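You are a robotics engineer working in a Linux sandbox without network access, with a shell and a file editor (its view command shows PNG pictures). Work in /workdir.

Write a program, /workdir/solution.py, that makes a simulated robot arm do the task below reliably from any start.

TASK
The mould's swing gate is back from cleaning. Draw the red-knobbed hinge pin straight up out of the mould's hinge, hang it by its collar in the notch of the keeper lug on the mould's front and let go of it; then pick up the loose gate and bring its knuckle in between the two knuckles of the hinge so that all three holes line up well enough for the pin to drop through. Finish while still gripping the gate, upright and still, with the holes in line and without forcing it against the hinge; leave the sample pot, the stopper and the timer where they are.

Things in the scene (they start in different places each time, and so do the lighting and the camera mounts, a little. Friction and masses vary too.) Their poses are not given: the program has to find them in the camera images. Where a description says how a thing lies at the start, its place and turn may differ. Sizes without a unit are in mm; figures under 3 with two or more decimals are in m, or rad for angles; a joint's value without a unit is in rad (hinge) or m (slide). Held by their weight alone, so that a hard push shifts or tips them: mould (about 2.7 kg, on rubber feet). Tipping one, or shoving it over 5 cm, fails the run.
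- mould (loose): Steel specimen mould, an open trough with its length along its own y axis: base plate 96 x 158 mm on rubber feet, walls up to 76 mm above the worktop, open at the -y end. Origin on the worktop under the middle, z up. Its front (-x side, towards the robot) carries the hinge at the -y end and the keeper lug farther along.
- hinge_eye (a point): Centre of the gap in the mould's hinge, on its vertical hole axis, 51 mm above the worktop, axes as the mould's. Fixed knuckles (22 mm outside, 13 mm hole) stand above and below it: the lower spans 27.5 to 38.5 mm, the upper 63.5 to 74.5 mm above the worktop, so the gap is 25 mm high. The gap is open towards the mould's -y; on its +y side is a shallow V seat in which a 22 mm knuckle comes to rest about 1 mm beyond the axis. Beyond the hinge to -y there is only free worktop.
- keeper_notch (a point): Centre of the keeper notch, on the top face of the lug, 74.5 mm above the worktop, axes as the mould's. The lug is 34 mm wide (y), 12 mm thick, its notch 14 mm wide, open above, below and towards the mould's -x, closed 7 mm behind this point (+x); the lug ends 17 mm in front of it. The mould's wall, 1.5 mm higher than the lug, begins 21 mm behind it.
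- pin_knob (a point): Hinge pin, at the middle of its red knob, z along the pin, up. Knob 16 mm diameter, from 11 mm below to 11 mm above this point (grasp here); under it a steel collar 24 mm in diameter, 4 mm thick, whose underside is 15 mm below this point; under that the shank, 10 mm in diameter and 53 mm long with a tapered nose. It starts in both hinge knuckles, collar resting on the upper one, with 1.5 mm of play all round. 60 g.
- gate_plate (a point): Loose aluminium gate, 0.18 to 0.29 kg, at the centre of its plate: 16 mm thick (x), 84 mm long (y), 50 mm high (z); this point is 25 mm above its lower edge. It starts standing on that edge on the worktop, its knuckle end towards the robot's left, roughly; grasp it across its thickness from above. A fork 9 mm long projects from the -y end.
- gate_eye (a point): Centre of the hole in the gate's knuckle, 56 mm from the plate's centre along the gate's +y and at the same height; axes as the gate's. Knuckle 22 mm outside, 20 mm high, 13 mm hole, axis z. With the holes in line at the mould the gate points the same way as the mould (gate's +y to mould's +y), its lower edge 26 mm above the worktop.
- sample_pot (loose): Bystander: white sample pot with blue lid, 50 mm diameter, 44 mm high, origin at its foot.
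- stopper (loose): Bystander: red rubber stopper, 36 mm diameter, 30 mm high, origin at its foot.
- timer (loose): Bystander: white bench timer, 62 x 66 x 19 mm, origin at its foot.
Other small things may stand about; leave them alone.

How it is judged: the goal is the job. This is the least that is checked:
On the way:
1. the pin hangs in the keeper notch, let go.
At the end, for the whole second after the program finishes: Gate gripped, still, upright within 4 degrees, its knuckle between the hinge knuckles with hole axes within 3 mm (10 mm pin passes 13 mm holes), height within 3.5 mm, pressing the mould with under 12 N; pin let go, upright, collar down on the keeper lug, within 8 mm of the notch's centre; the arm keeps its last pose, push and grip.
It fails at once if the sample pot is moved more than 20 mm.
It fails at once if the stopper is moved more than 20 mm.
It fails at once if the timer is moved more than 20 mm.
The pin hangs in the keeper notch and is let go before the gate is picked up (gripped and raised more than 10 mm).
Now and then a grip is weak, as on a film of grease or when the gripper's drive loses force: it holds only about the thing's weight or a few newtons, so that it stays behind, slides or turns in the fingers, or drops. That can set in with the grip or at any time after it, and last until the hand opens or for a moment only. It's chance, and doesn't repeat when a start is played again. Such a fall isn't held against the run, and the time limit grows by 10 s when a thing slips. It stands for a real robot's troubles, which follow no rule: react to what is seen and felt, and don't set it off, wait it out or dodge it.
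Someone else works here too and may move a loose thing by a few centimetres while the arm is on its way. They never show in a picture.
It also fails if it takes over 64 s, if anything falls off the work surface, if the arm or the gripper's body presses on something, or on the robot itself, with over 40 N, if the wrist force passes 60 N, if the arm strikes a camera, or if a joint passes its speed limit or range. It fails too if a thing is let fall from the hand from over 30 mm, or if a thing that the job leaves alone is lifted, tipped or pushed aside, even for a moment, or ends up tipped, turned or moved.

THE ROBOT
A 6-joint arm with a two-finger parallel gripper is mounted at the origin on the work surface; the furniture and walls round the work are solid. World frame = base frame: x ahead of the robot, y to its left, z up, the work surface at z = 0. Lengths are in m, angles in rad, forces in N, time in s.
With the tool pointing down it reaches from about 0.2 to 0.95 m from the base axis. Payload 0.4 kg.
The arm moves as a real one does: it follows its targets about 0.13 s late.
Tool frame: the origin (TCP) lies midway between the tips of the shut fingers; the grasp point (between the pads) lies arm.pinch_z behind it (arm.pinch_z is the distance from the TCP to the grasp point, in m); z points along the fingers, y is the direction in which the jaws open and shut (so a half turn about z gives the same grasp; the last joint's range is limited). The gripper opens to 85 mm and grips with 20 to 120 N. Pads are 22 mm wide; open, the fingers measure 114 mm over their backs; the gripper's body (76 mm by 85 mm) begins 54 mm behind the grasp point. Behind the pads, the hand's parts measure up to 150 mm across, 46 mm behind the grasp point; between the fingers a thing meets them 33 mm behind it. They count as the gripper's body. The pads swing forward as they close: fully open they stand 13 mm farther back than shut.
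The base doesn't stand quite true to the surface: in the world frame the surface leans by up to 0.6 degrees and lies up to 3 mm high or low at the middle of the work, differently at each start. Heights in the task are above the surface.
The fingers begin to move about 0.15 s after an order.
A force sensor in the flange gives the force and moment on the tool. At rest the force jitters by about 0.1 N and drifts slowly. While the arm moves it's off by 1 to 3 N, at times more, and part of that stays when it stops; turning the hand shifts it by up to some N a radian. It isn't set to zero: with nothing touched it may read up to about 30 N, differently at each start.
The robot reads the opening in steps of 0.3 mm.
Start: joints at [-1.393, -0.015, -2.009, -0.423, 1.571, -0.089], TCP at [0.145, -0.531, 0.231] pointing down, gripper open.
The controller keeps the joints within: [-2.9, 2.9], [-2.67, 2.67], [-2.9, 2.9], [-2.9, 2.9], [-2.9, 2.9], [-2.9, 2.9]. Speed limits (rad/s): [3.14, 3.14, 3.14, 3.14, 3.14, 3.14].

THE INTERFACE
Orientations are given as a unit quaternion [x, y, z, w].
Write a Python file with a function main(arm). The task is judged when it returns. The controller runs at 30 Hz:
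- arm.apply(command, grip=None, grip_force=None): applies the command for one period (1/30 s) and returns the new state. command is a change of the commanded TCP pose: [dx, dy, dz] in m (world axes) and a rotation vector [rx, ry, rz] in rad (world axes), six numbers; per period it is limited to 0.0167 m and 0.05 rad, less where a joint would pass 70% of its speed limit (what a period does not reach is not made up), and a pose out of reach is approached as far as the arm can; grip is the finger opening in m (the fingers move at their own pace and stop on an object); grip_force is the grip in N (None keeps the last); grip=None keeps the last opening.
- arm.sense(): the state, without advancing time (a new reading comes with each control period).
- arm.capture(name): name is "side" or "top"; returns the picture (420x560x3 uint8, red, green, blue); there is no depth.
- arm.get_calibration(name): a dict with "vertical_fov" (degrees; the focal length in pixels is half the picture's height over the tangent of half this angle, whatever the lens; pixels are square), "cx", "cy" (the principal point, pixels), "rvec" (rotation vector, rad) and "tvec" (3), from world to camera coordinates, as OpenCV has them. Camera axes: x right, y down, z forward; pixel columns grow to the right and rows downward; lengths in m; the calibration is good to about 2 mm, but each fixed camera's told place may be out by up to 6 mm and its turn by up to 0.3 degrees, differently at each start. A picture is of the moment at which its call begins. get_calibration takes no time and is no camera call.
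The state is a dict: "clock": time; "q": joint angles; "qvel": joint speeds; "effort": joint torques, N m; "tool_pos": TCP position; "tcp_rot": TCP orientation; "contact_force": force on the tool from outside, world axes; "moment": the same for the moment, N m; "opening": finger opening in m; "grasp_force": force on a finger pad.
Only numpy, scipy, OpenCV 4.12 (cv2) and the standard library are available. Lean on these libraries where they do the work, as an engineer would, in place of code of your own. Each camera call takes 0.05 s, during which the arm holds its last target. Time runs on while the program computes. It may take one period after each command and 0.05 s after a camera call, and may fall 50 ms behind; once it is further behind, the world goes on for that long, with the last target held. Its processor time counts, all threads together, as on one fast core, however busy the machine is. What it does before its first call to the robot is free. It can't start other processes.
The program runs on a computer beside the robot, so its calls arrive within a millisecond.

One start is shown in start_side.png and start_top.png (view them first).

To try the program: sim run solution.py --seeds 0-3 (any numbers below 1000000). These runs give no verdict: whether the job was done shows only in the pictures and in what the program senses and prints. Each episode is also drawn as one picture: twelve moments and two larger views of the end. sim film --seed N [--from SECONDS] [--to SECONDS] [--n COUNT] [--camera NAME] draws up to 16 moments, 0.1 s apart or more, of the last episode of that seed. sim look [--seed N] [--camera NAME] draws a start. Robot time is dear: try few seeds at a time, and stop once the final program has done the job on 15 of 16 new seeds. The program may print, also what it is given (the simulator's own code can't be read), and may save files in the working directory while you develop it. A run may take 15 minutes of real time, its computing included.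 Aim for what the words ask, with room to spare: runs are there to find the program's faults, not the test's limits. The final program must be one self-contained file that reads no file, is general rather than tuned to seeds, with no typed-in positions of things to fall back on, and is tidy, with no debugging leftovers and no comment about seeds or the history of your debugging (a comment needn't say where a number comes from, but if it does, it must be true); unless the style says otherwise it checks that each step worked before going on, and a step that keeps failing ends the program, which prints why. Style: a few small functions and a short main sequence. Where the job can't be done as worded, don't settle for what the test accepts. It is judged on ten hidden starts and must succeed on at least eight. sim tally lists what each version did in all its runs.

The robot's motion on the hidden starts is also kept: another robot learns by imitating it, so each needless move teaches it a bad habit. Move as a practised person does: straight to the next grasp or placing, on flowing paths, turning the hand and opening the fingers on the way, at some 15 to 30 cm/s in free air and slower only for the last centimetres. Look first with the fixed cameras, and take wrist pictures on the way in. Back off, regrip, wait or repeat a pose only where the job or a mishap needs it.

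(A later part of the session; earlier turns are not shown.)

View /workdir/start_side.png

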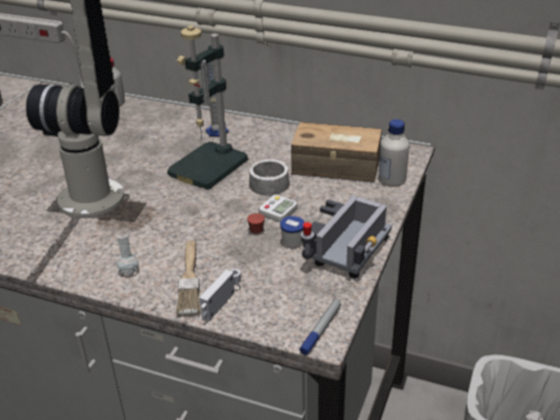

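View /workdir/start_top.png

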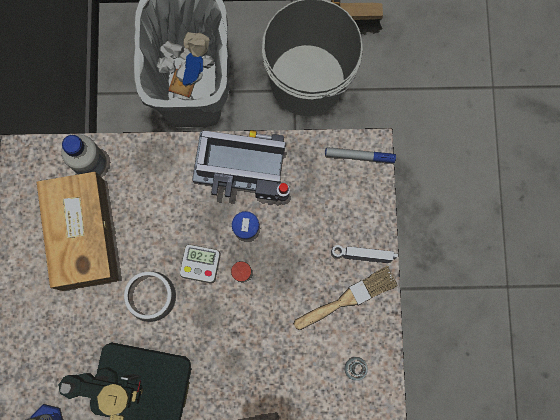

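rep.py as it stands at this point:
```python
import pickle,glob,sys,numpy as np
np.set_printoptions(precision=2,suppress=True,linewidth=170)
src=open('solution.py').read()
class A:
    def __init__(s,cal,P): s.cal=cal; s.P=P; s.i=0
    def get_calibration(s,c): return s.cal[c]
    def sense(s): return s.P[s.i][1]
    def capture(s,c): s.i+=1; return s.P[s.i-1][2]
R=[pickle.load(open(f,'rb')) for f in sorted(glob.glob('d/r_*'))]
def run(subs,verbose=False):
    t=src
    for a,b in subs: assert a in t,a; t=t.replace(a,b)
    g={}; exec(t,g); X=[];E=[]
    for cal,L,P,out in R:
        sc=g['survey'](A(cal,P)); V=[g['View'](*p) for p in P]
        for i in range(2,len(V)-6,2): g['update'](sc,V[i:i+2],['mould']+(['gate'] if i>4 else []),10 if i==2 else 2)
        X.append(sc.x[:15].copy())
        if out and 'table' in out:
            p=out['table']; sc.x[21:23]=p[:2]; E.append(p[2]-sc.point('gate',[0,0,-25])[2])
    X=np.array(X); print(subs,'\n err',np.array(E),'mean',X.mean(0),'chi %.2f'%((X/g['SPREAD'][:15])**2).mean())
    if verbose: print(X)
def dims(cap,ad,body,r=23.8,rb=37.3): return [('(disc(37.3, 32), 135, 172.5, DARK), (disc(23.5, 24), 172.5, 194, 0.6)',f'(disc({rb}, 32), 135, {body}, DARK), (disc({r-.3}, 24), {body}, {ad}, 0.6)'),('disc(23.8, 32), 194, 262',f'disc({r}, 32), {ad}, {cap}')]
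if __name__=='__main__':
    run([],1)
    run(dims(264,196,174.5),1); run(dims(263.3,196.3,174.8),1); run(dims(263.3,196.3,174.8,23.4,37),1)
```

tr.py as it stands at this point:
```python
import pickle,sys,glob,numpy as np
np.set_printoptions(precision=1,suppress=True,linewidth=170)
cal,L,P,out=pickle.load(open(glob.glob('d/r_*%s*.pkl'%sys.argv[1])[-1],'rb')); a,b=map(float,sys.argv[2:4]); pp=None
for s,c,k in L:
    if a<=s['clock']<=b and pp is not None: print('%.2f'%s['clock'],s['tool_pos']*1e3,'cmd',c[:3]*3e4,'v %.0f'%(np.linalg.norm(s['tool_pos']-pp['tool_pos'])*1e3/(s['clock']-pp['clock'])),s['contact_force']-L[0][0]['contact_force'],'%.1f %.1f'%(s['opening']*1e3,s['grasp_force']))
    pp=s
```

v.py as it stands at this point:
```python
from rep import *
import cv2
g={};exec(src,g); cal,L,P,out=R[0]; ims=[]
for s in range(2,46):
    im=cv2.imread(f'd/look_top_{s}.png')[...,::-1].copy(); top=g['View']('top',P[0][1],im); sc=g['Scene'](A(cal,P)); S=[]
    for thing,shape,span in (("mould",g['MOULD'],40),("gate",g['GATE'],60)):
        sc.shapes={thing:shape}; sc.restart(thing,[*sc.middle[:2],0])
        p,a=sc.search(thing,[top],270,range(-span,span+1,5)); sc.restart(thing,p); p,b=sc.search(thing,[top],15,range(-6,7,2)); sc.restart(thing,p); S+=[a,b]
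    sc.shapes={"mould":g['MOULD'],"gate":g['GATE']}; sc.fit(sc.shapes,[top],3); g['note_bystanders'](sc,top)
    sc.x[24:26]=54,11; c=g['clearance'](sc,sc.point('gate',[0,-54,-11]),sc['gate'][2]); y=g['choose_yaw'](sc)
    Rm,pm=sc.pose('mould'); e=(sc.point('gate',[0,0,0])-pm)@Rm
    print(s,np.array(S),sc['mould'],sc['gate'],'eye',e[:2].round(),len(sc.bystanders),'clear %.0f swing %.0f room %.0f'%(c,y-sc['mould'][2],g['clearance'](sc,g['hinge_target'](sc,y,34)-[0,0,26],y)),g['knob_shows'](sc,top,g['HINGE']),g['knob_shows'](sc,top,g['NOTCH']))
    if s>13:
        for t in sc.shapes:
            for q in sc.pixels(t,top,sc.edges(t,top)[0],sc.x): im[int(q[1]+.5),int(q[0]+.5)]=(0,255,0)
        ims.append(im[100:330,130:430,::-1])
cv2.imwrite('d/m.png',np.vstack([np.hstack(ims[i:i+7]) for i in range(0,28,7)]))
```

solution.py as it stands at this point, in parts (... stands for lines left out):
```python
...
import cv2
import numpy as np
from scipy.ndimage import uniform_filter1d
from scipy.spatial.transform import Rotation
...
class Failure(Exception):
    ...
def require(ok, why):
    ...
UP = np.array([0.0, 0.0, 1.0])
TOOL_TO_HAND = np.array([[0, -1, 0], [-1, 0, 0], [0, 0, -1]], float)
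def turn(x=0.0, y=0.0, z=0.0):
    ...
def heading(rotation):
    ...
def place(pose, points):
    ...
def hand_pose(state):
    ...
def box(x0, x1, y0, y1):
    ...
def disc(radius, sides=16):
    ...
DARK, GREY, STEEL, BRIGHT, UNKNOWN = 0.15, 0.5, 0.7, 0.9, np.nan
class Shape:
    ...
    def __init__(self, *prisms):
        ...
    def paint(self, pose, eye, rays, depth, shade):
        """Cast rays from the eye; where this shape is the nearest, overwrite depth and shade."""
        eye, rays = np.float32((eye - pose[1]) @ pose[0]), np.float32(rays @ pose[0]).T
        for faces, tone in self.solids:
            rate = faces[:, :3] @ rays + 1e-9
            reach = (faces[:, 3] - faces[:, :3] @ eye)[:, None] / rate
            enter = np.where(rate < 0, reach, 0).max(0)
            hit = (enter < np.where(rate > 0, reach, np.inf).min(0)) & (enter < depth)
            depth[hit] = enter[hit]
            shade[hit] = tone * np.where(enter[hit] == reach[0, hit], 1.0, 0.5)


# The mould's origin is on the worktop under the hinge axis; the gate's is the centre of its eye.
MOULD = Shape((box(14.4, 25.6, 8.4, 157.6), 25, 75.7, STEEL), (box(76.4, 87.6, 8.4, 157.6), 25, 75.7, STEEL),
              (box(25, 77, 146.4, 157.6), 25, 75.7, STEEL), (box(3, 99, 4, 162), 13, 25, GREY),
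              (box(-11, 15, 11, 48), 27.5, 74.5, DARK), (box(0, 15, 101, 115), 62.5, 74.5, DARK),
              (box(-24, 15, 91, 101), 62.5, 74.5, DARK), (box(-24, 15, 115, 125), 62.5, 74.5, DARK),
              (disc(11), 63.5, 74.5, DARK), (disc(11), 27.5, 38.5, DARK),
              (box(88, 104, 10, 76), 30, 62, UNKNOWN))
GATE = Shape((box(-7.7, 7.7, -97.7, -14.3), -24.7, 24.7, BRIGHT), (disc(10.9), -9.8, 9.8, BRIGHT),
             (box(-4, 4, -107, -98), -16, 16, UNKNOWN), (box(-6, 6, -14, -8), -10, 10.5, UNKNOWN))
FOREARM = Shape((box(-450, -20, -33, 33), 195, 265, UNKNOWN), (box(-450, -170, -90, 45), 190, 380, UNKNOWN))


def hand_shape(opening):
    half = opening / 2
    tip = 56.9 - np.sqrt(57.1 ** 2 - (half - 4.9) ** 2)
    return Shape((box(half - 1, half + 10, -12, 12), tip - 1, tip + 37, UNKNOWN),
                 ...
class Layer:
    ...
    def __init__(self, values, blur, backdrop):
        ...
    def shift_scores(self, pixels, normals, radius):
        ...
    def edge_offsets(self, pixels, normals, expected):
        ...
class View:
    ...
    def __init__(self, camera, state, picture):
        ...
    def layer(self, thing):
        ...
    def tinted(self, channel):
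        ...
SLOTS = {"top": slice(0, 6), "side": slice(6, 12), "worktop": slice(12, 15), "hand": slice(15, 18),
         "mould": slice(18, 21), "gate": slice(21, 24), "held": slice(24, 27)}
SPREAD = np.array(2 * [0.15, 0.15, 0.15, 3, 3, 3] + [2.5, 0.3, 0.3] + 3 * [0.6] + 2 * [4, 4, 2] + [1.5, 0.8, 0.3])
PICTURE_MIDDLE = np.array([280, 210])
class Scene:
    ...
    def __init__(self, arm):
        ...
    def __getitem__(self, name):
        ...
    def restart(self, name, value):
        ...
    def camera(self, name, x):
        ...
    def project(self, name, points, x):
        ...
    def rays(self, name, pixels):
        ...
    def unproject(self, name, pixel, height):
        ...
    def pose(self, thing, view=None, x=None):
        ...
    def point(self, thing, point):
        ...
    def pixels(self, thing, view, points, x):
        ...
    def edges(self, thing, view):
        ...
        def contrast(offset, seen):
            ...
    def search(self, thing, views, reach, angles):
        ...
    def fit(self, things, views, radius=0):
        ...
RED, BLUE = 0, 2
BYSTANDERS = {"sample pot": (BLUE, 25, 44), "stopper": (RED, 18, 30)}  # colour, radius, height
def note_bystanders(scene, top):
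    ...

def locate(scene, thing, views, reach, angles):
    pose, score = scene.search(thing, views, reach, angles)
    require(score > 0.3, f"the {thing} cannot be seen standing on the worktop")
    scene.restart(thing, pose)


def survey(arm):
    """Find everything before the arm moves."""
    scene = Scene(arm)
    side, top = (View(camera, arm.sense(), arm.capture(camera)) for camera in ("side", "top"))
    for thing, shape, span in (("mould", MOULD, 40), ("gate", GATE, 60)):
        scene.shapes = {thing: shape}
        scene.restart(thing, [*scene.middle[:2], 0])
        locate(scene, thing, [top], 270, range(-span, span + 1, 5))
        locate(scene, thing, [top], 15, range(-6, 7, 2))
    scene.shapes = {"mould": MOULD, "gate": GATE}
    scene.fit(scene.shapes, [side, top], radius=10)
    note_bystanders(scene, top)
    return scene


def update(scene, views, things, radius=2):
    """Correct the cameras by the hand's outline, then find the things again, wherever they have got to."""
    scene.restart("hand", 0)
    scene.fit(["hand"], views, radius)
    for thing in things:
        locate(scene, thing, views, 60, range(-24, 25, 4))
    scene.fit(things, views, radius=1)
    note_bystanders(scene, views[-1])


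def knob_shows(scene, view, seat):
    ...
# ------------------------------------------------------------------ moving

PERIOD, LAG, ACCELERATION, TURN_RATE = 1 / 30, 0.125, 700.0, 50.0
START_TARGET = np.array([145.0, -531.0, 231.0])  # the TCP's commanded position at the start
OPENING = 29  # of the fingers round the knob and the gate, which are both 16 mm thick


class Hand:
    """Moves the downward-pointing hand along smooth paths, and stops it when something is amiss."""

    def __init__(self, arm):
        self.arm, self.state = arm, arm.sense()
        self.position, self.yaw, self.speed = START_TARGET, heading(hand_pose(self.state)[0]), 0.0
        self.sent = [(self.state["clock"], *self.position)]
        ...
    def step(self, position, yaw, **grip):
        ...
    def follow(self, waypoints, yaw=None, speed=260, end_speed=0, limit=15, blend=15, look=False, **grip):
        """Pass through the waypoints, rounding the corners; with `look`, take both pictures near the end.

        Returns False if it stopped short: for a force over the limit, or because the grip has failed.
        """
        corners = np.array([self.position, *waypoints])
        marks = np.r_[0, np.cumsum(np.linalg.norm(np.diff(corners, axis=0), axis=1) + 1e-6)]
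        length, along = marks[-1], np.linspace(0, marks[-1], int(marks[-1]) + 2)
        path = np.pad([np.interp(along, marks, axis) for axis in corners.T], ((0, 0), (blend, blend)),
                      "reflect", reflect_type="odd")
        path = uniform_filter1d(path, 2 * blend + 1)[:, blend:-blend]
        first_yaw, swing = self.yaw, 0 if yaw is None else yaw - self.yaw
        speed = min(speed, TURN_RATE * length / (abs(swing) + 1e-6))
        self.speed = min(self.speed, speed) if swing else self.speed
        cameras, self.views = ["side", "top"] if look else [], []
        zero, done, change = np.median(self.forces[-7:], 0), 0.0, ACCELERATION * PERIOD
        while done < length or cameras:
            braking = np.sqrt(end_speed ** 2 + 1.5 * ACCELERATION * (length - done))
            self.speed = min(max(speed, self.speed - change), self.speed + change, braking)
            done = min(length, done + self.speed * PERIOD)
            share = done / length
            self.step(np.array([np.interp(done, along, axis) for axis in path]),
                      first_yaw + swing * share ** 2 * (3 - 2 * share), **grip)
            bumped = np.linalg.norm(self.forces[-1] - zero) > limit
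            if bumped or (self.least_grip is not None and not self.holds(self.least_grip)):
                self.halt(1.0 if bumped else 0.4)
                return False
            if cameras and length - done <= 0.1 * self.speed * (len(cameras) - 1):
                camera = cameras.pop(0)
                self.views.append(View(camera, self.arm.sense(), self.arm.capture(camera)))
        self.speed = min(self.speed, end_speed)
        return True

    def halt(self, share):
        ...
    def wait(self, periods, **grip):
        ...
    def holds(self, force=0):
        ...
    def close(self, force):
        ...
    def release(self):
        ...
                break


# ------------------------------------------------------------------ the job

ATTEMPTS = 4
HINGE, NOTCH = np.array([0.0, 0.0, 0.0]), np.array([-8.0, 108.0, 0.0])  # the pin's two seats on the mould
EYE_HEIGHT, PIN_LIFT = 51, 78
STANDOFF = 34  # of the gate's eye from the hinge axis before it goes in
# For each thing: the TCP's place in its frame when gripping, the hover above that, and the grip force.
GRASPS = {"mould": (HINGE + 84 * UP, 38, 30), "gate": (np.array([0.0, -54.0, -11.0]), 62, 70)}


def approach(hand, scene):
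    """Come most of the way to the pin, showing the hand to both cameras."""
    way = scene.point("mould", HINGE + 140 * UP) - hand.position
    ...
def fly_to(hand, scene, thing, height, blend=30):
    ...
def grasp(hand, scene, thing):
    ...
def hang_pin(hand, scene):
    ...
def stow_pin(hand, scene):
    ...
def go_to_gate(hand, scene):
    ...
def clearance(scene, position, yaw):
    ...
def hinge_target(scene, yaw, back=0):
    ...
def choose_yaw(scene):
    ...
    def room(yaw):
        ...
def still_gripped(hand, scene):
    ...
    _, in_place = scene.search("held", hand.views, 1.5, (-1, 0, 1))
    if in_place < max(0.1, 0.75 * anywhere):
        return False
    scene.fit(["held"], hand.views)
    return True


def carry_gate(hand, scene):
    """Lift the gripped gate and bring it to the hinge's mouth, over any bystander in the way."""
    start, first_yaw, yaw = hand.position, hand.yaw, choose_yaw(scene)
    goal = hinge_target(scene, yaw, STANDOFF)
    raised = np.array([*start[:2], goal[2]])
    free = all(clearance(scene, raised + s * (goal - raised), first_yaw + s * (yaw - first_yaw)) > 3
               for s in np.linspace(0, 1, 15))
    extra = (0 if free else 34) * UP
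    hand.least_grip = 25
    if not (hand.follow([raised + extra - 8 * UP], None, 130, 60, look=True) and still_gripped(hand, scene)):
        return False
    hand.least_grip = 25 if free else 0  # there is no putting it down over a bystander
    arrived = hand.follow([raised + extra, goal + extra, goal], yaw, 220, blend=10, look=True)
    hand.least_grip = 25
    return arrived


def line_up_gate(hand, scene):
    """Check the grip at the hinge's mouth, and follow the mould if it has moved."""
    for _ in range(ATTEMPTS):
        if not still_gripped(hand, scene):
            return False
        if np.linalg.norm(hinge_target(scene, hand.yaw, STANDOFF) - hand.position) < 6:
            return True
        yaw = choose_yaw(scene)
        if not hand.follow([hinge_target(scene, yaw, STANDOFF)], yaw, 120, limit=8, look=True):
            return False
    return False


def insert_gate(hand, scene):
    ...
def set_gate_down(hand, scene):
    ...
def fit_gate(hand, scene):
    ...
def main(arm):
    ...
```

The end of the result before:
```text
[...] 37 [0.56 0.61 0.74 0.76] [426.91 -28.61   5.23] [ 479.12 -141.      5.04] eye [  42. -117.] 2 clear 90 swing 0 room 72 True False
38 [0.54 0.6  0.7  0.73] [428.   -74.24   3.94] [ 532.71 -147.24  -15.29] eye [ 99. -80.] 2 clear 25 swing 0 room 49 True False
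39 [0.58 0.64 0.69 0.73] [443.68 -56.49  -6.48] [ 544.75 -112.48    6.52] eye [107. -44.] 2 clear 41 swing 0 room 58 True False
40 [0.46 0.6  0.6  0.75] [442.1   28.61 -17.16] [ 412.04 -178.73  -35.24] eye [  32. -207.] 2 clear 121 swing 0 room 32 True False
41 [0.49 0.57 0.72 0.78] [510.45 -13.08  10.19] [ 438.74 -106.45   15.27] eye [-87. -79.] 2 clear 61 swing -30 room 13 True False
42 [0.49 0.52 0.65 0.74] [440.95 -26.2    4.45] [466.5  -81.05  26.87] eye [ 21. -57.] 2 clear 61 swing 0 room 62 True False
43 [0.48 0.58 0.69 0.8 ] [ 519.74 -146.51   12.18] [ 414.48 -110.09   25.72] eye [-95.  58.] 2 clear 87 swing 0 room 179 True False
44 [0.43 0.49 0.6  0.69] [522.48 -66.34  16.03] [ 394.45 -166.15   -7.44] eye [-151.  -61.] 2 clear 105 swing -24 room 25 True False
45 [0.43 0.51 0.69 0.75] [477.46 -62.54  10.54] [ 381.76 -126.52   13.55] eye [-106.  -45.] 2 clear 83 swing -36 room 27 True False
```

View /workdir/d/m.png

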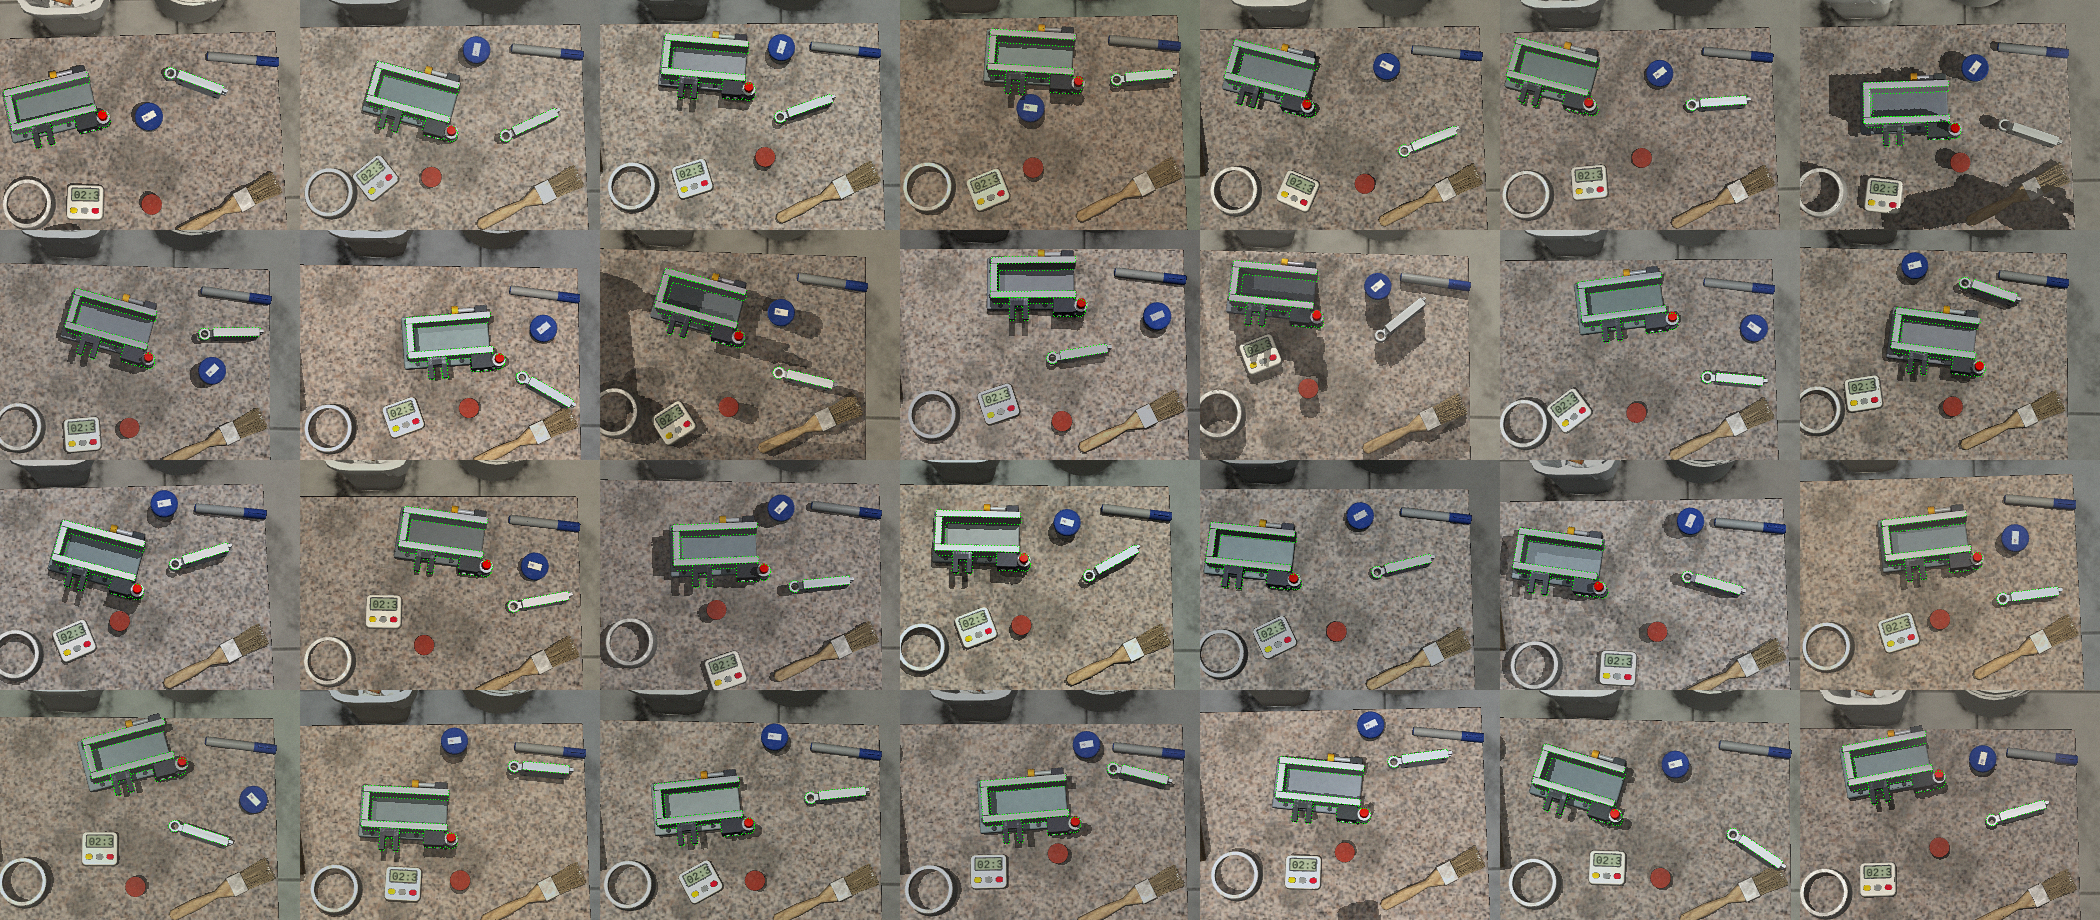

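```bash
cd /workdir; python3 - <<'E'
s=open('solution.py').read()
def rep(a,b):
    global s
    assert a in s,a; s=s.replace(a,b)
a=s.index("def survey"); b=s.index("def update")
s=s[:a]+'''def survey(arm):
    """Find everything before the arm moves."""
    scene = Scene(arm)
    side, top = (View(camera, arm.sense(), arm.capture(camera)) for camera in ("side", "top"))
    unclaimed = View("top", arm.sense(), top.picture)
    for thing, shape, span in (("mould", MOULD, 40), ("gate", GATE, 60)):
        scene.shapes = {thing: shape}
        scene.restart(thing, [*scene.middle[:2], 0])
        locate(scene, thing, [unclaimed], 250, range(-span, span + 1, 4))
        locate(scene, thing, [unclaimed], 15, range(-6, 7, 2))
        outline = cv2.convexHull(np.int32(scene.pixels(thing, top, shape.points, scene.x)))
        cv2.fillConvexPoly(unclaimed.metal.slope, outline, 0)  # a wall of the mould looks like a gate
    scene.shapes = {"mould": MOULD, "gate": GATE}
    scene.fit(scene.shapes, [side, top], radius=10)
    note_bystanders(scene, top)
    return scene


'''+s[b:]
rep('''(disc(10.9), -9.8, 9.8, BRIGHT),
''','''(disc(10.9), -9.8, 9.8, BRIGHT),
             (disc(6.6), -9, 10, GREY),
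''')
a=s.index("def carry_gate"); b=s.index("def line_up_gate")
s=s[:a]+'''def route(hand, scene, yaw):
    """Level waypoints from over the gate's place to the hinge's mouth, round the mould if need be."""
    goal = hinge_target(scene, yaw, STANDOFF)
    points = [np.array([*hand.position[:2], goal[2]]), goal]
    rotation, hinge = scene.pose("mould")
    x, y, _ = (scene.point("gate", [0, 0, 0]) - hinge) @ rotation
    if y > 10 - STANDOFF:
        points.insert(1, goal + turn(z=scene["mould"][2])[:, 0] * np.clip(x, -60, 140))
    return np.array(points)


def passes_freely(scene, points, first_yaw, last_yaw):
    marks = path_marks(points)
    shares = np.linspace(0, 1, 20)
    positions = np.transpose([np.interp(shares * marks[-1], marks, axis) for axis in points.T])
    return all(clearance(scene, position, first_yaw + (last_yaw - first_yaw) * ease(share)) > 4
               for position, share in zip(positions, shares))


def carry_gate(hand, scene):
    """Lift the gripped gate and bring it to the hinge's mouth, over any bystander in the way."""
    yaw = choose_yaw(scene)
    points = route(hand, scene, yaw)
    free = passes_freely(scene, points, hand.yaw, yaw)
    flight = points + (0 if free else 34) * UP
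    hand.least_grip = FIRM_GRIP
    if not (hand.follow([flight[0] - 8 * UP], None, 130, 60, look=True) and still_gripped(hand, scene)):
        return False
    hand.least_grip = FIRM_GRIP if free else 0  # there is no putting it down over a bystander
    arrived = hand.follow([*flight, points[-1]], yaw, 220, blend=10, look=True)
    hand.least_grip = FIRM_GRIP
    return arrived


'''+s[b:]
rep('''EYE_HEIGHT, PIN_LIFT = 51, 78
''','''EYE_HEIGHT, PIN_LIFT = 51, 78
FIRM_GRIP = 25  # N; with less than this on the gate, the gripper's drive is failing
''')
rep('''        marks = np.r_[0, np.cumsum(np.linalg.norm(np.diff(corners, axis=0), axis=1) + 1e-6)]
''','''        marks = path_marks(corners)
''')
rep('''            share = done / length
            self.step(np.array([np.interp(done, along, axis) for axis in path]),
                      first_yaw + swing * share ** 2 * (3 - 2 * share), **grip)
''','''            self.step(np.array([np.interp(done, along, axis) for axis in path]),
                      first_yaw + swing * ease(done / length), **grip)
''')
rep('''class Hand:''','''def path_marks(points):
    """The distance travelled at each point of a path."""
    return np.r_[0, np.cumsum(np.linalg.norm(np.diff(points, axis=0), axis=1) + 1e-6)]


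def ease(share):
    return share ** 2 * (3 - 2 * share)


class Hand:''')
open('solution.py','w').write(s)
E
cat > v.py <<'E'
from rep import *
import cv2
g={};exec(src,g); cal,L,P,out=R[0]; ims=[]
for s in range(2,46):
    im=cv2.imread(f'd/look_top_{s}.png')[...,::-1].copy(); top=g['View']('top',P[0][1],im); sc=g['Scene'](A(cal,P)); S=[]
    for thing,shape,span in (("mould",g['MOULD'],40),("gate",g['GATE'],60),("gate",g['GATE'],60)):
        sc.shapes={thing:shape}; sc.restart(thing,[*sc.middle[:2],0])
        p,a=sc.search(thing,[top],250,range(-span,span+1,4)); sc.restart(thing,p); p,b=sc.search(thing,[top],15,range(-6,7,2)); sc.restart(thing,p); S+=[a,b,*p[:2].round()]
        cv2.fillConvexPoly(top.metal.slope, cv2.convexHull(np.int32(sc.pixels(thing, top, shape.points, sc.x))), 0)
    print(s,np.array(S))
E
python3 v.py; rm d/log_*; sim run harness.py --seeds 20,24,27,14
```

```text
2 [  0.54   0.58 453.    29.     0.72   0.76 447.   -25.     0.41   0.44 687.   194.  ]
3 [   0.54    0.6   522.     31.      0.67    0.74  469.   -158.      0.4     0.43  694.    179.  ]
4 [   0.54    0.62  420.    -32.      0.67    0.7   519.   -119.      0.37    0.39  664.    208.  ]
5 [   0.62    0.63  459.    -29.      0.64    0.73  516.   -143.      0.4     0.41  675.    196.  ]
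6 [  0.5    0.57 468.    26.     0.58   0.7  442.   -52.     0.36   0.38 700.   184.  ]
7 [   0.51    0.56  484.     76.      0.65    0.78  451.   -143.      0.4     0.41  706.    230.  ]
8 [  0.52   0.62 499.    37.     0.66   0.73 487.   -31.     0.38   0.39 673.   206.  ]
9 [   0.46    0.51  535.    -40.      0.64    0.74  502.   -106.      0.38    0.41  685.    169.  ]
10 [   0.51    0.57  444.     61.      0.71    0.75  412.   -107.      0.37    0.39  684.    218.  ]
11 [   0.41    0.49  394.    -61.      0.65    0.73  379.   -146.      0.41    0.41  667.    185.  ]
12 [  0.56   0.63 496.    70.     0.7    0.72 588.     2.     0.37   0.43 690.   190.  ]
13 [   0.57    0.56  513.    -68.      0.71    0.79  471.   -166.      0.38    0.42  705.    178.  ]
14 [  0.56   0.62 456.    52.     0.67   0.75 543.   -70.     0.38   0.43 660.   193.  ]
15 [   0.55    0.61  430.    -32.      0.59    0.7   427.   -131.      0.36    0.39  678.    176.  ]
16 [  0.47   0.55 505.   -31.     0.62   0.75 463.   -86.     0.37   0.4  690.   182.  ]
17 [   0.52    0.51  517.    -80.      0.74    0.75  531.   -154.      0.39    0.43  699.    190.  ]
18 [   0.5     0.58  472.     41.      0.64    0.73  402.   -128.      0.4     0.41  679.    178.  ]
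19 [   0.53    0.6   477.     73.      0.71    0.76  484.   -107.      0.41    0.41  670.    188.  ]
20 [   0.48    0.5   433.    -40.      0.63    0.7   448.   -130.      0.34    0.34  691.    215.  ]
21 [   0.47    0.51  435.    -29.      0.71    0.74  486.   -130.      0.36    0.38  676.    196.  ]
22 [   0.54    0.62  433.   -118.      0.59    0.73  408.   -160.      0.38    0.41  676.    182.  ]
23 [  0.52   0.56 474.   -11.     0.76   0.78 415.   -83.     0.37   0.48 700.   206.  ]
24 [  0.54   0.54 531.   -86.     0.62   0.68 444.   -35.     0.38   0.42 706.   181.  ]
25 [  0.49   0.52 511.    25.     0.54   0.72 484.   -88.     0.4    0.47 697.   205.  ]
26 [   0.52    0.56  504.    -71.      0.7     0.79  408.   -133.      0.4     0.44  676.    182.  ]
27 [  0.57   0.52 418.   -82.     0.65   0.69 582.   -61.     0.38   0.43 705.   202.  ]
28 [  0.49   0.56 433.    -8.     0.72   0.77 487.   -77.     0.37   0.4  675.   208.  ]
29 [   0.59    0.6   475.    -95.      0.7     0.76  409.   -145.      0.4     0.41  672.    191.  ]
30 [   0.53    0.57  465.    -55.      0.71    0.72  445.   -112.      0.37    0.38  696.    182.  ]
31 [   0.45    0.49  486.     14.      0.64    0.77  465.   -103.      0.4     0.4   685.    203.  ]
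32 [  0.59   0.64 450.    67.     0.63   0.72 472.   -82.     0.38   0.4  685.   205.  ]
33 [   0.52    0.56  438.     55.      0.68    0.73  462.   -100.      0.37    0.39  661.    176.  ]
34 [   0.49    0.54  489.    -79.      0.67    0.76  423.   -125.      0.36    0.4   702.    200.  ]
35 [  0.44   0.54 532.   -88.     0.7    0.76 429.   -76.     0.4    0.41 690.   196.  ]
36 [   0.51    0.55  399.    -34.      0.68    0.72  535.   -148.      0.38    0.39  666.    176.  ]
37 [   0.53    0.58  424.    -28.      0.71    0.74  480.   -140.      0.38    0.41  684.    185.  ]
38 [   0.56    0.63  427.    -74.      0.68    0.75  532.   -146.      0.39    0.4   670.    181.  ]
39 [   0.59    0.65  444.    -56.      0.65    0.74  544.   -112.      0.38    0.48  697.    178.  ]
40 [   0.5     0.61  441.     29.      0.6     0.79  412.   -179.      0.41    0.44  679.    163.  ]
41 [   0.45    0.54  510.    -14.      0.69    0.75  438.   -107.      0.4     0.41  664.    191.  ]
42 [  0.51   0.53 439.   -25.     0.59   0.74 466.   -80.     0.37   0.37 669.   185.  ]
43 [   0.55    0.61  519.   -146.      0.66    0.79  415.   -110.      0.39    0.41  696.    200.  ]
44 [   0.45    0.5   522.    -67.      0.61    0.69  394.   -166.      0.37    0.39  688.    190.  ]
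45 [   0.39    0.44  477.    -64.      0.67    0.75  382.   -127.      0.39    0.41  667.    196.  ]
seed 20: ran (10.1 s, 0.6 s of it while the program computed)
  peaks (forces smoothed over 0.04 s; joint_speed as a share of its limit): {'wrist_N': 5.53, 'joint_speed': 0.25}; upsets: ['gate was moved 26 mm at 1.9 s']
  printed:
    Stopped: the mould cannot be seen standing on the worktop.
    tries: grasps 1
    t=8.8 [-0.11  0.17 -0.11  1.85 -1.48 -3.59 -0.18  0.03 -0.12 -0.63  3.26  0.97  2.2  -0.23 -0.15]
    rec 14236_480482
seed 24: ran (22.09 s, 0.86 s of it while the program computed)
  peaks (forces smoothed over 0.04 s; joint_speed as a share of its limit): {'wrist_N': 6.23, 'joint_speed': 0.24}; upsets: ['gate was moved 35 mm at 2.3 s']
  printed:
    Done: the pin hangs in the keeper and the gate's hole is in line with the hinge's.
    tries: grasps 2
    t=12.9 [-0.14 -0.03 -0.02 -6.56  1.93  4.99 -0.01 -0.15 -0.02 -0.17  7.36  2.13  0.56  0.55  0.08]
    PROBE up 4.3 down -4.3 (z centre -0.0) first touch y 1.9 seat [ 0.11  2.53 -0.55] F [-0.83 -3.71  0.52] swing 12
    rec 14256_466337
seed 27: ran (10.23 s, 0.65 s of it while the program computed)
  peaks (forces smoothed over 0.04 s; joint_speed as a share of its limit): {'wrist_N': 33.26, 'joint_speed': 0.28}; upsets: ['gate was moved 32 mm at 2.4 s']
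  printed:
    Stopped: the hand met something on its way to the gate.
    tries: grasps 2
    t=8.9 [-0.02  0.16 -0.11 -2.39 -4.05 -0.65  0.14  0.11  0.01  0.07  1.71  4.33  2.64  0.31  0.13]
    rec 14237_472883
seed 14: ran (22.19 s, 0.82 s of it while the program computed)
  peaks (forces smoothed over 0.04 s; joint_speed as a share of its limit): {'wrist_N': 5.61, 'joint_speed': 0.37}
  printed:
    Done: the pin hangs in the keeper and the gate's hole is in line with the hinge's.
    tries: grasps 2
    t=13.8 [-0.08  0.01 -0.23 -6.64 -0.03  0.5  -0.03 -0.09 -0.11 -1.53  4.18  2.9   0.31  0.14 -0.55]
    PROBE up 2.6 down -2.5 (z centre 0.0) first touch y 0.8 seat [0.86 1.13 0.12] F [ 0.35 -4.86  1.34] swing 42
    rec 14250_495617
seed 14 drawn, picture: /workdir/pics/film_13_14.png
seed 20 drawn, picture: /workdir/pics/film_13_20.png
seed 24 drawn, picture: /workdir/pics/film_13_24.png
seed 27 drawn, picture: /workdir/pics/film_13_27.png
4 run
```

```bash
cd /workdir; cat d/log_14236*; echo; cat d/log_14237*; echo; cat d/log_14256*; python3 tr.py 14237 7.6 9
```

View /workdir/pics/film_13_27.png

View /workdir/pics/film_13_20.png

```text
0.28    search mould 250 [-47.5  -4.    0. ] 0.48
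0.28    search mould 15 [1.5 0.  0. ] 0.51
0.62    search gate 250 [-32.5 -95.5 -20. ] 0.64
0.62    search gate 15 [0. 0. 0.] 0.69
2.58    search mould 60 [0. 0. 0.] 0.33
2.58 update None [   2.02   -0.17   -0.1    -0.05   -0.45   -0.16  440.45  -55.03    0.86  452.45 -146.31  -20.11    0.      0.      0.  ]
3.42    search mould 60 [0. 0. 0.] 0.36
3.42 update None [   2.08   -0.19   -0.13   -0.21   -0.25   -0.09  440.68  -54.88    0.83  452.65 -146.09  -20.12    0.      0.      0.  ]
4.08 grasp True 
5.38    search mould 60 [0. 0. 0.] 0.43
5.38 update None [   2.1    -0.18   -0.19   -0.26   -0.08   -0.18  440.85  -54.9     0.74  452.82 -146.05  -20.15    0.      0.      0.  ]
6.68    follow stopped [0.48 0.94 5.05] [-0.21 -0.84  4.02] 0.014508
6.68 hang_pin True 
7.28    search gate 60 [-21.  15.   0.] 0.56
7.28 update None [   2.21   -0.22   -0.16   -0.15   -0.12   -0.11  440.97  -54.86    0.74  431.62 -130.13  -20.03    0.      0.      0.  ]
8.72    search gate 60 [0. 0. 0.] 0.54
8.72 update None [   2.2    -0.24   -0.15    0.16   -0.12    0.02  440.92  -54.79    0.74  431.75 -130.16  -20.29    0.      0.      0.  ]
8.80    search mould 60 [0. 0. 0.] 0.27

0.28    search mould 250 [-58.  -50.5  -4. ] 0.52
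0.28    search mould 15 [-1.5  1.5 -2. ] 0.55
0.62    search gate 250 [ 99.5 -23.5 -16. ] 0.67
0.62    search gate 15 [ 3.  0. -2.] 0.71
2.38    search mould 60 [0. 0. 0.] 0.55
2.43 update None [   2.07    0.13    0.13    0.29    0.05   -0.23  416.91 -101.3    -5.92  578.25  -75.76  -17.85    0.      0.      0.  ]
3.23    search mould 60 [0. 0. 0.] 0.51
3.23 update None [   2.6     0.19    0.11    0.2     0.07   -0.27  416.89 -101.55   -5.83  577.97  -75.84  -17.87    0.      0.      0.  ]
3.90 grasp True 
5.20    search mould 60 [0. 0. 0.] 0.52
5.20 update None [   2.8     0.26    0.09    0.33    0.14   -0.22  416.7  -101.13   -5.93  577.81  -75.78  -17.88    0.      0.      0.  ]
6.47    follow stopped [0.03 0.15 4.95] [-2.29  0.91  3.46] 0.014508
6.47 hang_pin True 
7.07    search gate 60 [-27.  18.   0.] 0.67
7.07 update None [   2.83    0.26    0.1    -0.04   -0.04   -0.2   416.74 -101.05   -5.94  551.22  -57.74  -17.87    0.      0.      0.  ]
8.23    search gate 60 [0. 0. 0.] 0.57
8.23 update None [   2.69    0.29    0.12    0.02    0.13   -0.09  416.71 -101.07   -5.96  551.25  -57.42  -17.76    0.      0.      0.  ]
8.32    search mould 60 [0. 0. 0.] 0.46
8.32 update None [   2.64    0.31    0.13    0.01    0.12   -0.09  416.49 -101.73   -5.91  551.24  -57.43  -17.78    0.      0.      0.  ]
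8.32 knob_shows True 
8.65    follow stopped [ 2.48  0.14 49.9 ] [-14.2    5.04  35.45] 0.029016
8.65 grasp False 
8.93    follow stopped [  0.63   0.71 -10.15] [ 17.5   -3.46 -31.84] 0.029016

0.29    search mould 250 [ 50.  -53.5   0. ] 0.51
0.29    search mould 15 [0. 0. 0.] 0.54
0.63    search gate 250 [-35.5  -4.    8. ] 0.63
0.63    search gate 15 [0. 0. 0.] 0.67
2.73    search mould 60 [0. 0. 0.] 0.54
2.73 update None [  0.42   0.27   0.21  -0.29   0.37  -0.42 525.96 -73.9    0.41 439.   -24.28   9.2    0.     0.     0.  ]
3.53    search mould 60 [0. 0. 0.] 0.54
3.53 update None [  0.71   0.34   0.2   -0.15   0.28  -0.25 526.28 -74.48   0.43 439.3  -24.68   9.19   0.     0.     0.  ]
4.20 grasp True 
5.50    search mould 60 [0. 0. 0.] 0.55
5.50 update None [  0.69   0.41   0.22  -0.18   0.21  -0.12 526.46 -74.27   0.46 439.46 -24.85   9.15   0.     0.     0.  ]
6.80    follow stopped [0.5  0.05 5.12] [-0.36 -0.15  4.23] 0.014508
6.80 hang_pin True 
7.40    search gate 60 [-31.5 -15.    0. ] 0.62
7.40 update None [  0.67   0.43   0.19  -0.07   0.23  -0.18 526.5  -74.4    0.45 407.95 -40.06   9.33   0.     0.     0.  ]
8.57    search gate 60 [0. 0. 0.] 0.69
8.57 update None [  0.73   0.44   0.17   0.02   0.02  -0.31 526.44 -74.42   0.45 408.12 -39.98   9.34   0.     0.     0.  ]
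8.65    search mould 60 [0. 0. 0.] 0.55
8.65 update None [  0.61   0.48   0.17   0.01   0.02  -0.29 526.46 -74.52   0.46 408.05 -39.9    9.33   0.     0.     0.  ]
8.65 knob_shows True 
9.52 grasp True 
9.52 choose_yaw 12.457943278840661 
10.15    search mould 60 [0. 0. 0.] 0.55
10.15 update None [  0.54   0.52   0.17   0.05   0.03  -0.27 526.42 -74.49   0.45 407.99 -39.85   9.32  53.63  10.82   0.56]
10.22    search held 30 [0. 0. 0.] 0.73
10.22    search held 1.5 [0. 0. 0.] 0.73
10.22 still_gripped True [  0.65   0.52   0.15  -0.04   0.04  -0.33 526.62 -74.53   0.45 408.22 -39.88   9.3   53.44  10.59   0.59]
11.45 carry_gate True 
11.53    search mould 60 [0. 0. 0.] 0.55
11.53 update None [  0.57   0.54   0.13   0.16   0.39   0.04 526.45 -74.53   0.32 408.17 -39.94   9.3   53.41  10.58   0.59]
11.53    search held 30 [0. 0. 0.] 0.69
11.53    search held 1.5 [0. 0. 0.] 0.69
11.57 still_gripped True [  0.63   0.54   0.11   0.08   0.38   0.02 526.6  -74.53   0.33 408.32 -39.95   9.3   53.33  10.44   0.61]
11.57 line_up_gate True 
12.81    search mould 60 [0. 0. 0.] 0.55
12.81 update None [  0.57   0.55   0.09   0.17   0.18  -0.05 526.65 -74.54   0.32 408.32 -39.93   9.3   53.34  10.42   0.61]
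12.86    search held 30 [0. 0. 0.] 0.72
12.86    search held 1.5 [0. 0. 0.] 0.72
12.86 still_gripped True [  0.56   0.55   0.08   0.13   0.17  -0.02 526.71 -74.52   0.32 408.37 -39.92   9.31  53.33  10.43   0.61]
12.86 insert_gate True 
12.86 fit_gate None 
7.60 [477.7 -50.5 128.9] cmd [ 182.6 -185.1    0. ] v 255 [-0.1  0.1  0.7] 29.0 0.0
7.63 [483.6 -56.6 128.9] cmd [ 182.6 -185.1    0. ] v 257 [ 0.4  0.3 -1.7] 29.0 0.0
7.67 [489.8 -62.8 129. ] cmd [ 182.6 -185.1    0. ] v 260 [-1.   0.3  0.5] 29.0 0.0
7.70 [495.9 -68.9 129.1] cmd [ 171.4 -173.8  -15.9] v 262 [-1.6 -0.7 -0.3] 29.0 0.0
7.73 [502.1 -75.1 129.2] cmd [ 145.4 -147.5  -52.9] v 263 [-2.2 -0.6 -0.3] 29.0 0.0
7.77 [508.  -81.1 129. ] cmd [ 119.5 -121.2  -89.8] v 253 [-1.1 -0.6  0.8] 29.0 0.0
7.80 [513.6 -87.  128.3] cmd [  88.7  -89.9 -118.3] v 244 [-1.7 -1.9  1.7] 29.0 0.0
7.83 [518.6 -92.6 126.9] cmd [  61.6  -62.5 -138.7] v 229 [-0.1 -0.5  1.2] 29.0 0.0
7.87 [522.8 -97.9 124.7] cmd [  39.2  -39.8 -152.3] v 213 [ 0.6 -1.   2. ] 29.0 0.0
7.90 [ 525.9 -103.2  121.7] cmd [  21.2  -21.5 -159.7] v 205 [-0.6 -3.1  1.6] 29.0 0.0
7.93 [ 528.7 -105.4  117.8] cmd [   7.3   -7.4 -161.1] v 159 [-0.3 -0.7  1.8] 29.0 0.0
7.97 [ 530.6 -107.5  113.3] cmd [   0.1   -0.1 -152.8] v 158 [-0.3 -0.7  0.7] 29.0 0.0
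8.05 [ 532.6 -110.4  102. ] cmd [   0.     0.  -134.4] v 142 [-0.9 -0.6 -0.5] 29.0 0.0
8.08 [ 533.9 -111.    99.3] cmd [   0.     0.  -115.5] v 90 [-1.2 -0.3  0.1] 29.0 0.0
8.12 [ 535.2 -111.3   96.8] cmd [  0.    0.  -96.5] v 85 [-1.2 -0.4  1.2] 29.0 0.0
8.15 [ 535.9 -111.3   93.8] cmd [  0.   0. -77.] v 93 [ 0.3 -0.6  0.6] 29.0 0.0
8.18 [ 536.1 -110.9   90.4] cmd [ -1.5   1.5 -22.5] v 104 [-0.1 -0.5  0.5] 29.0 0.0
8.35 [ 535.3 -109.2   80.3] cmd [  0.4   0.9 -73.3] v 61 [-0.7 -1.4  0.3] 29.0 0.0
8.38 [ 535.5 -109.1   79.7] cmd [  0.5   1.2 -96.7] v 19 [-0.9 -1.4  1.3] 29.0 0.0
8.42 [ 535.8 -108.8   78.7] cmd [   0.6    1.5 -120. ] v 33 [-1.  -1.7  1.5] 29.0 0.0
8.45 [ 536.  -108.5   76.9] cmd [   0.6    1.5 -120. ] v 55 [-0.7 -1.3  1.4] 29.0 0.0
8.48 [ 536.1 -108.    74.3] cmd [   0.5    1.3 -120. ] v 80 [-0.2 -0.6  1.2] 29.0 0.0
8.52 [ 535.8 -108.3   71. ] cmd [   0.4    1.  -120. ] v 98 [-0.8 -1.4  0.7] 29.0 0.0
8.55 [ 535.6 -108.4   67.3] cmd [   0.2    0.6 -120. ] v 110 [-3.8 -1.   7.1] 29.0 5.9
8.58 [ 537.3 -108.8   66.1] cmd [   0.1    0.2 -120. ] v 64 [-18.2   2.6  31. ] 29.0 15.0
8.62 [ 539.2 -109.1   65.2] cmd [ 37.2   2.1 259.6] v 64 [-14.9   3.6  35.8] 29.0 17.7
8.65 [ 540.9 -109.3   64.9] cmd [ 37.2   2.1 259.6] v 54 [-11.1   2.4  32.9] 29.0 16.1
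8.68 [ 541.4 -109.4   65.3] cmd [0. 0. 0.] v 18 [-6.1  1.5 25.9] 29.0 12.3
8.72 [ 540.5 -109.2   65.6] cmd [ 0.   0.  23.3] v 30 [-12.5   2.2  24.5] 29.0 11.9
8.75 [ 539.1 -109.    65.8] cmd [ 0.   0.  46.7] v 43 [-15.    3.1  23.4] 29.0 11.6
8.78 [ 537.9 -108.9   66.1] cmd [ 0.  0. 70.] v 37 [-14.6   3.4  20.1] 29.0 10.0
8.82 [ 537.1 -108.7   66.5] cmd [-1.5 -0.1 91.9] v 29 [-10.    1.4  13. ] 29.0 6.7
8.90 [ 535.4 -108.2   68.1] cmd [-24.7  -1.4  73.5] v 28 [-0.7 -0.8 -0.8] 29.0 0.0
8.93 [ 534.9 -107.9   68.6] cmd [ -29.2   18.6 -246.7] v 25 [-1.9 -1.  -0.8] 29.0 0.0
```

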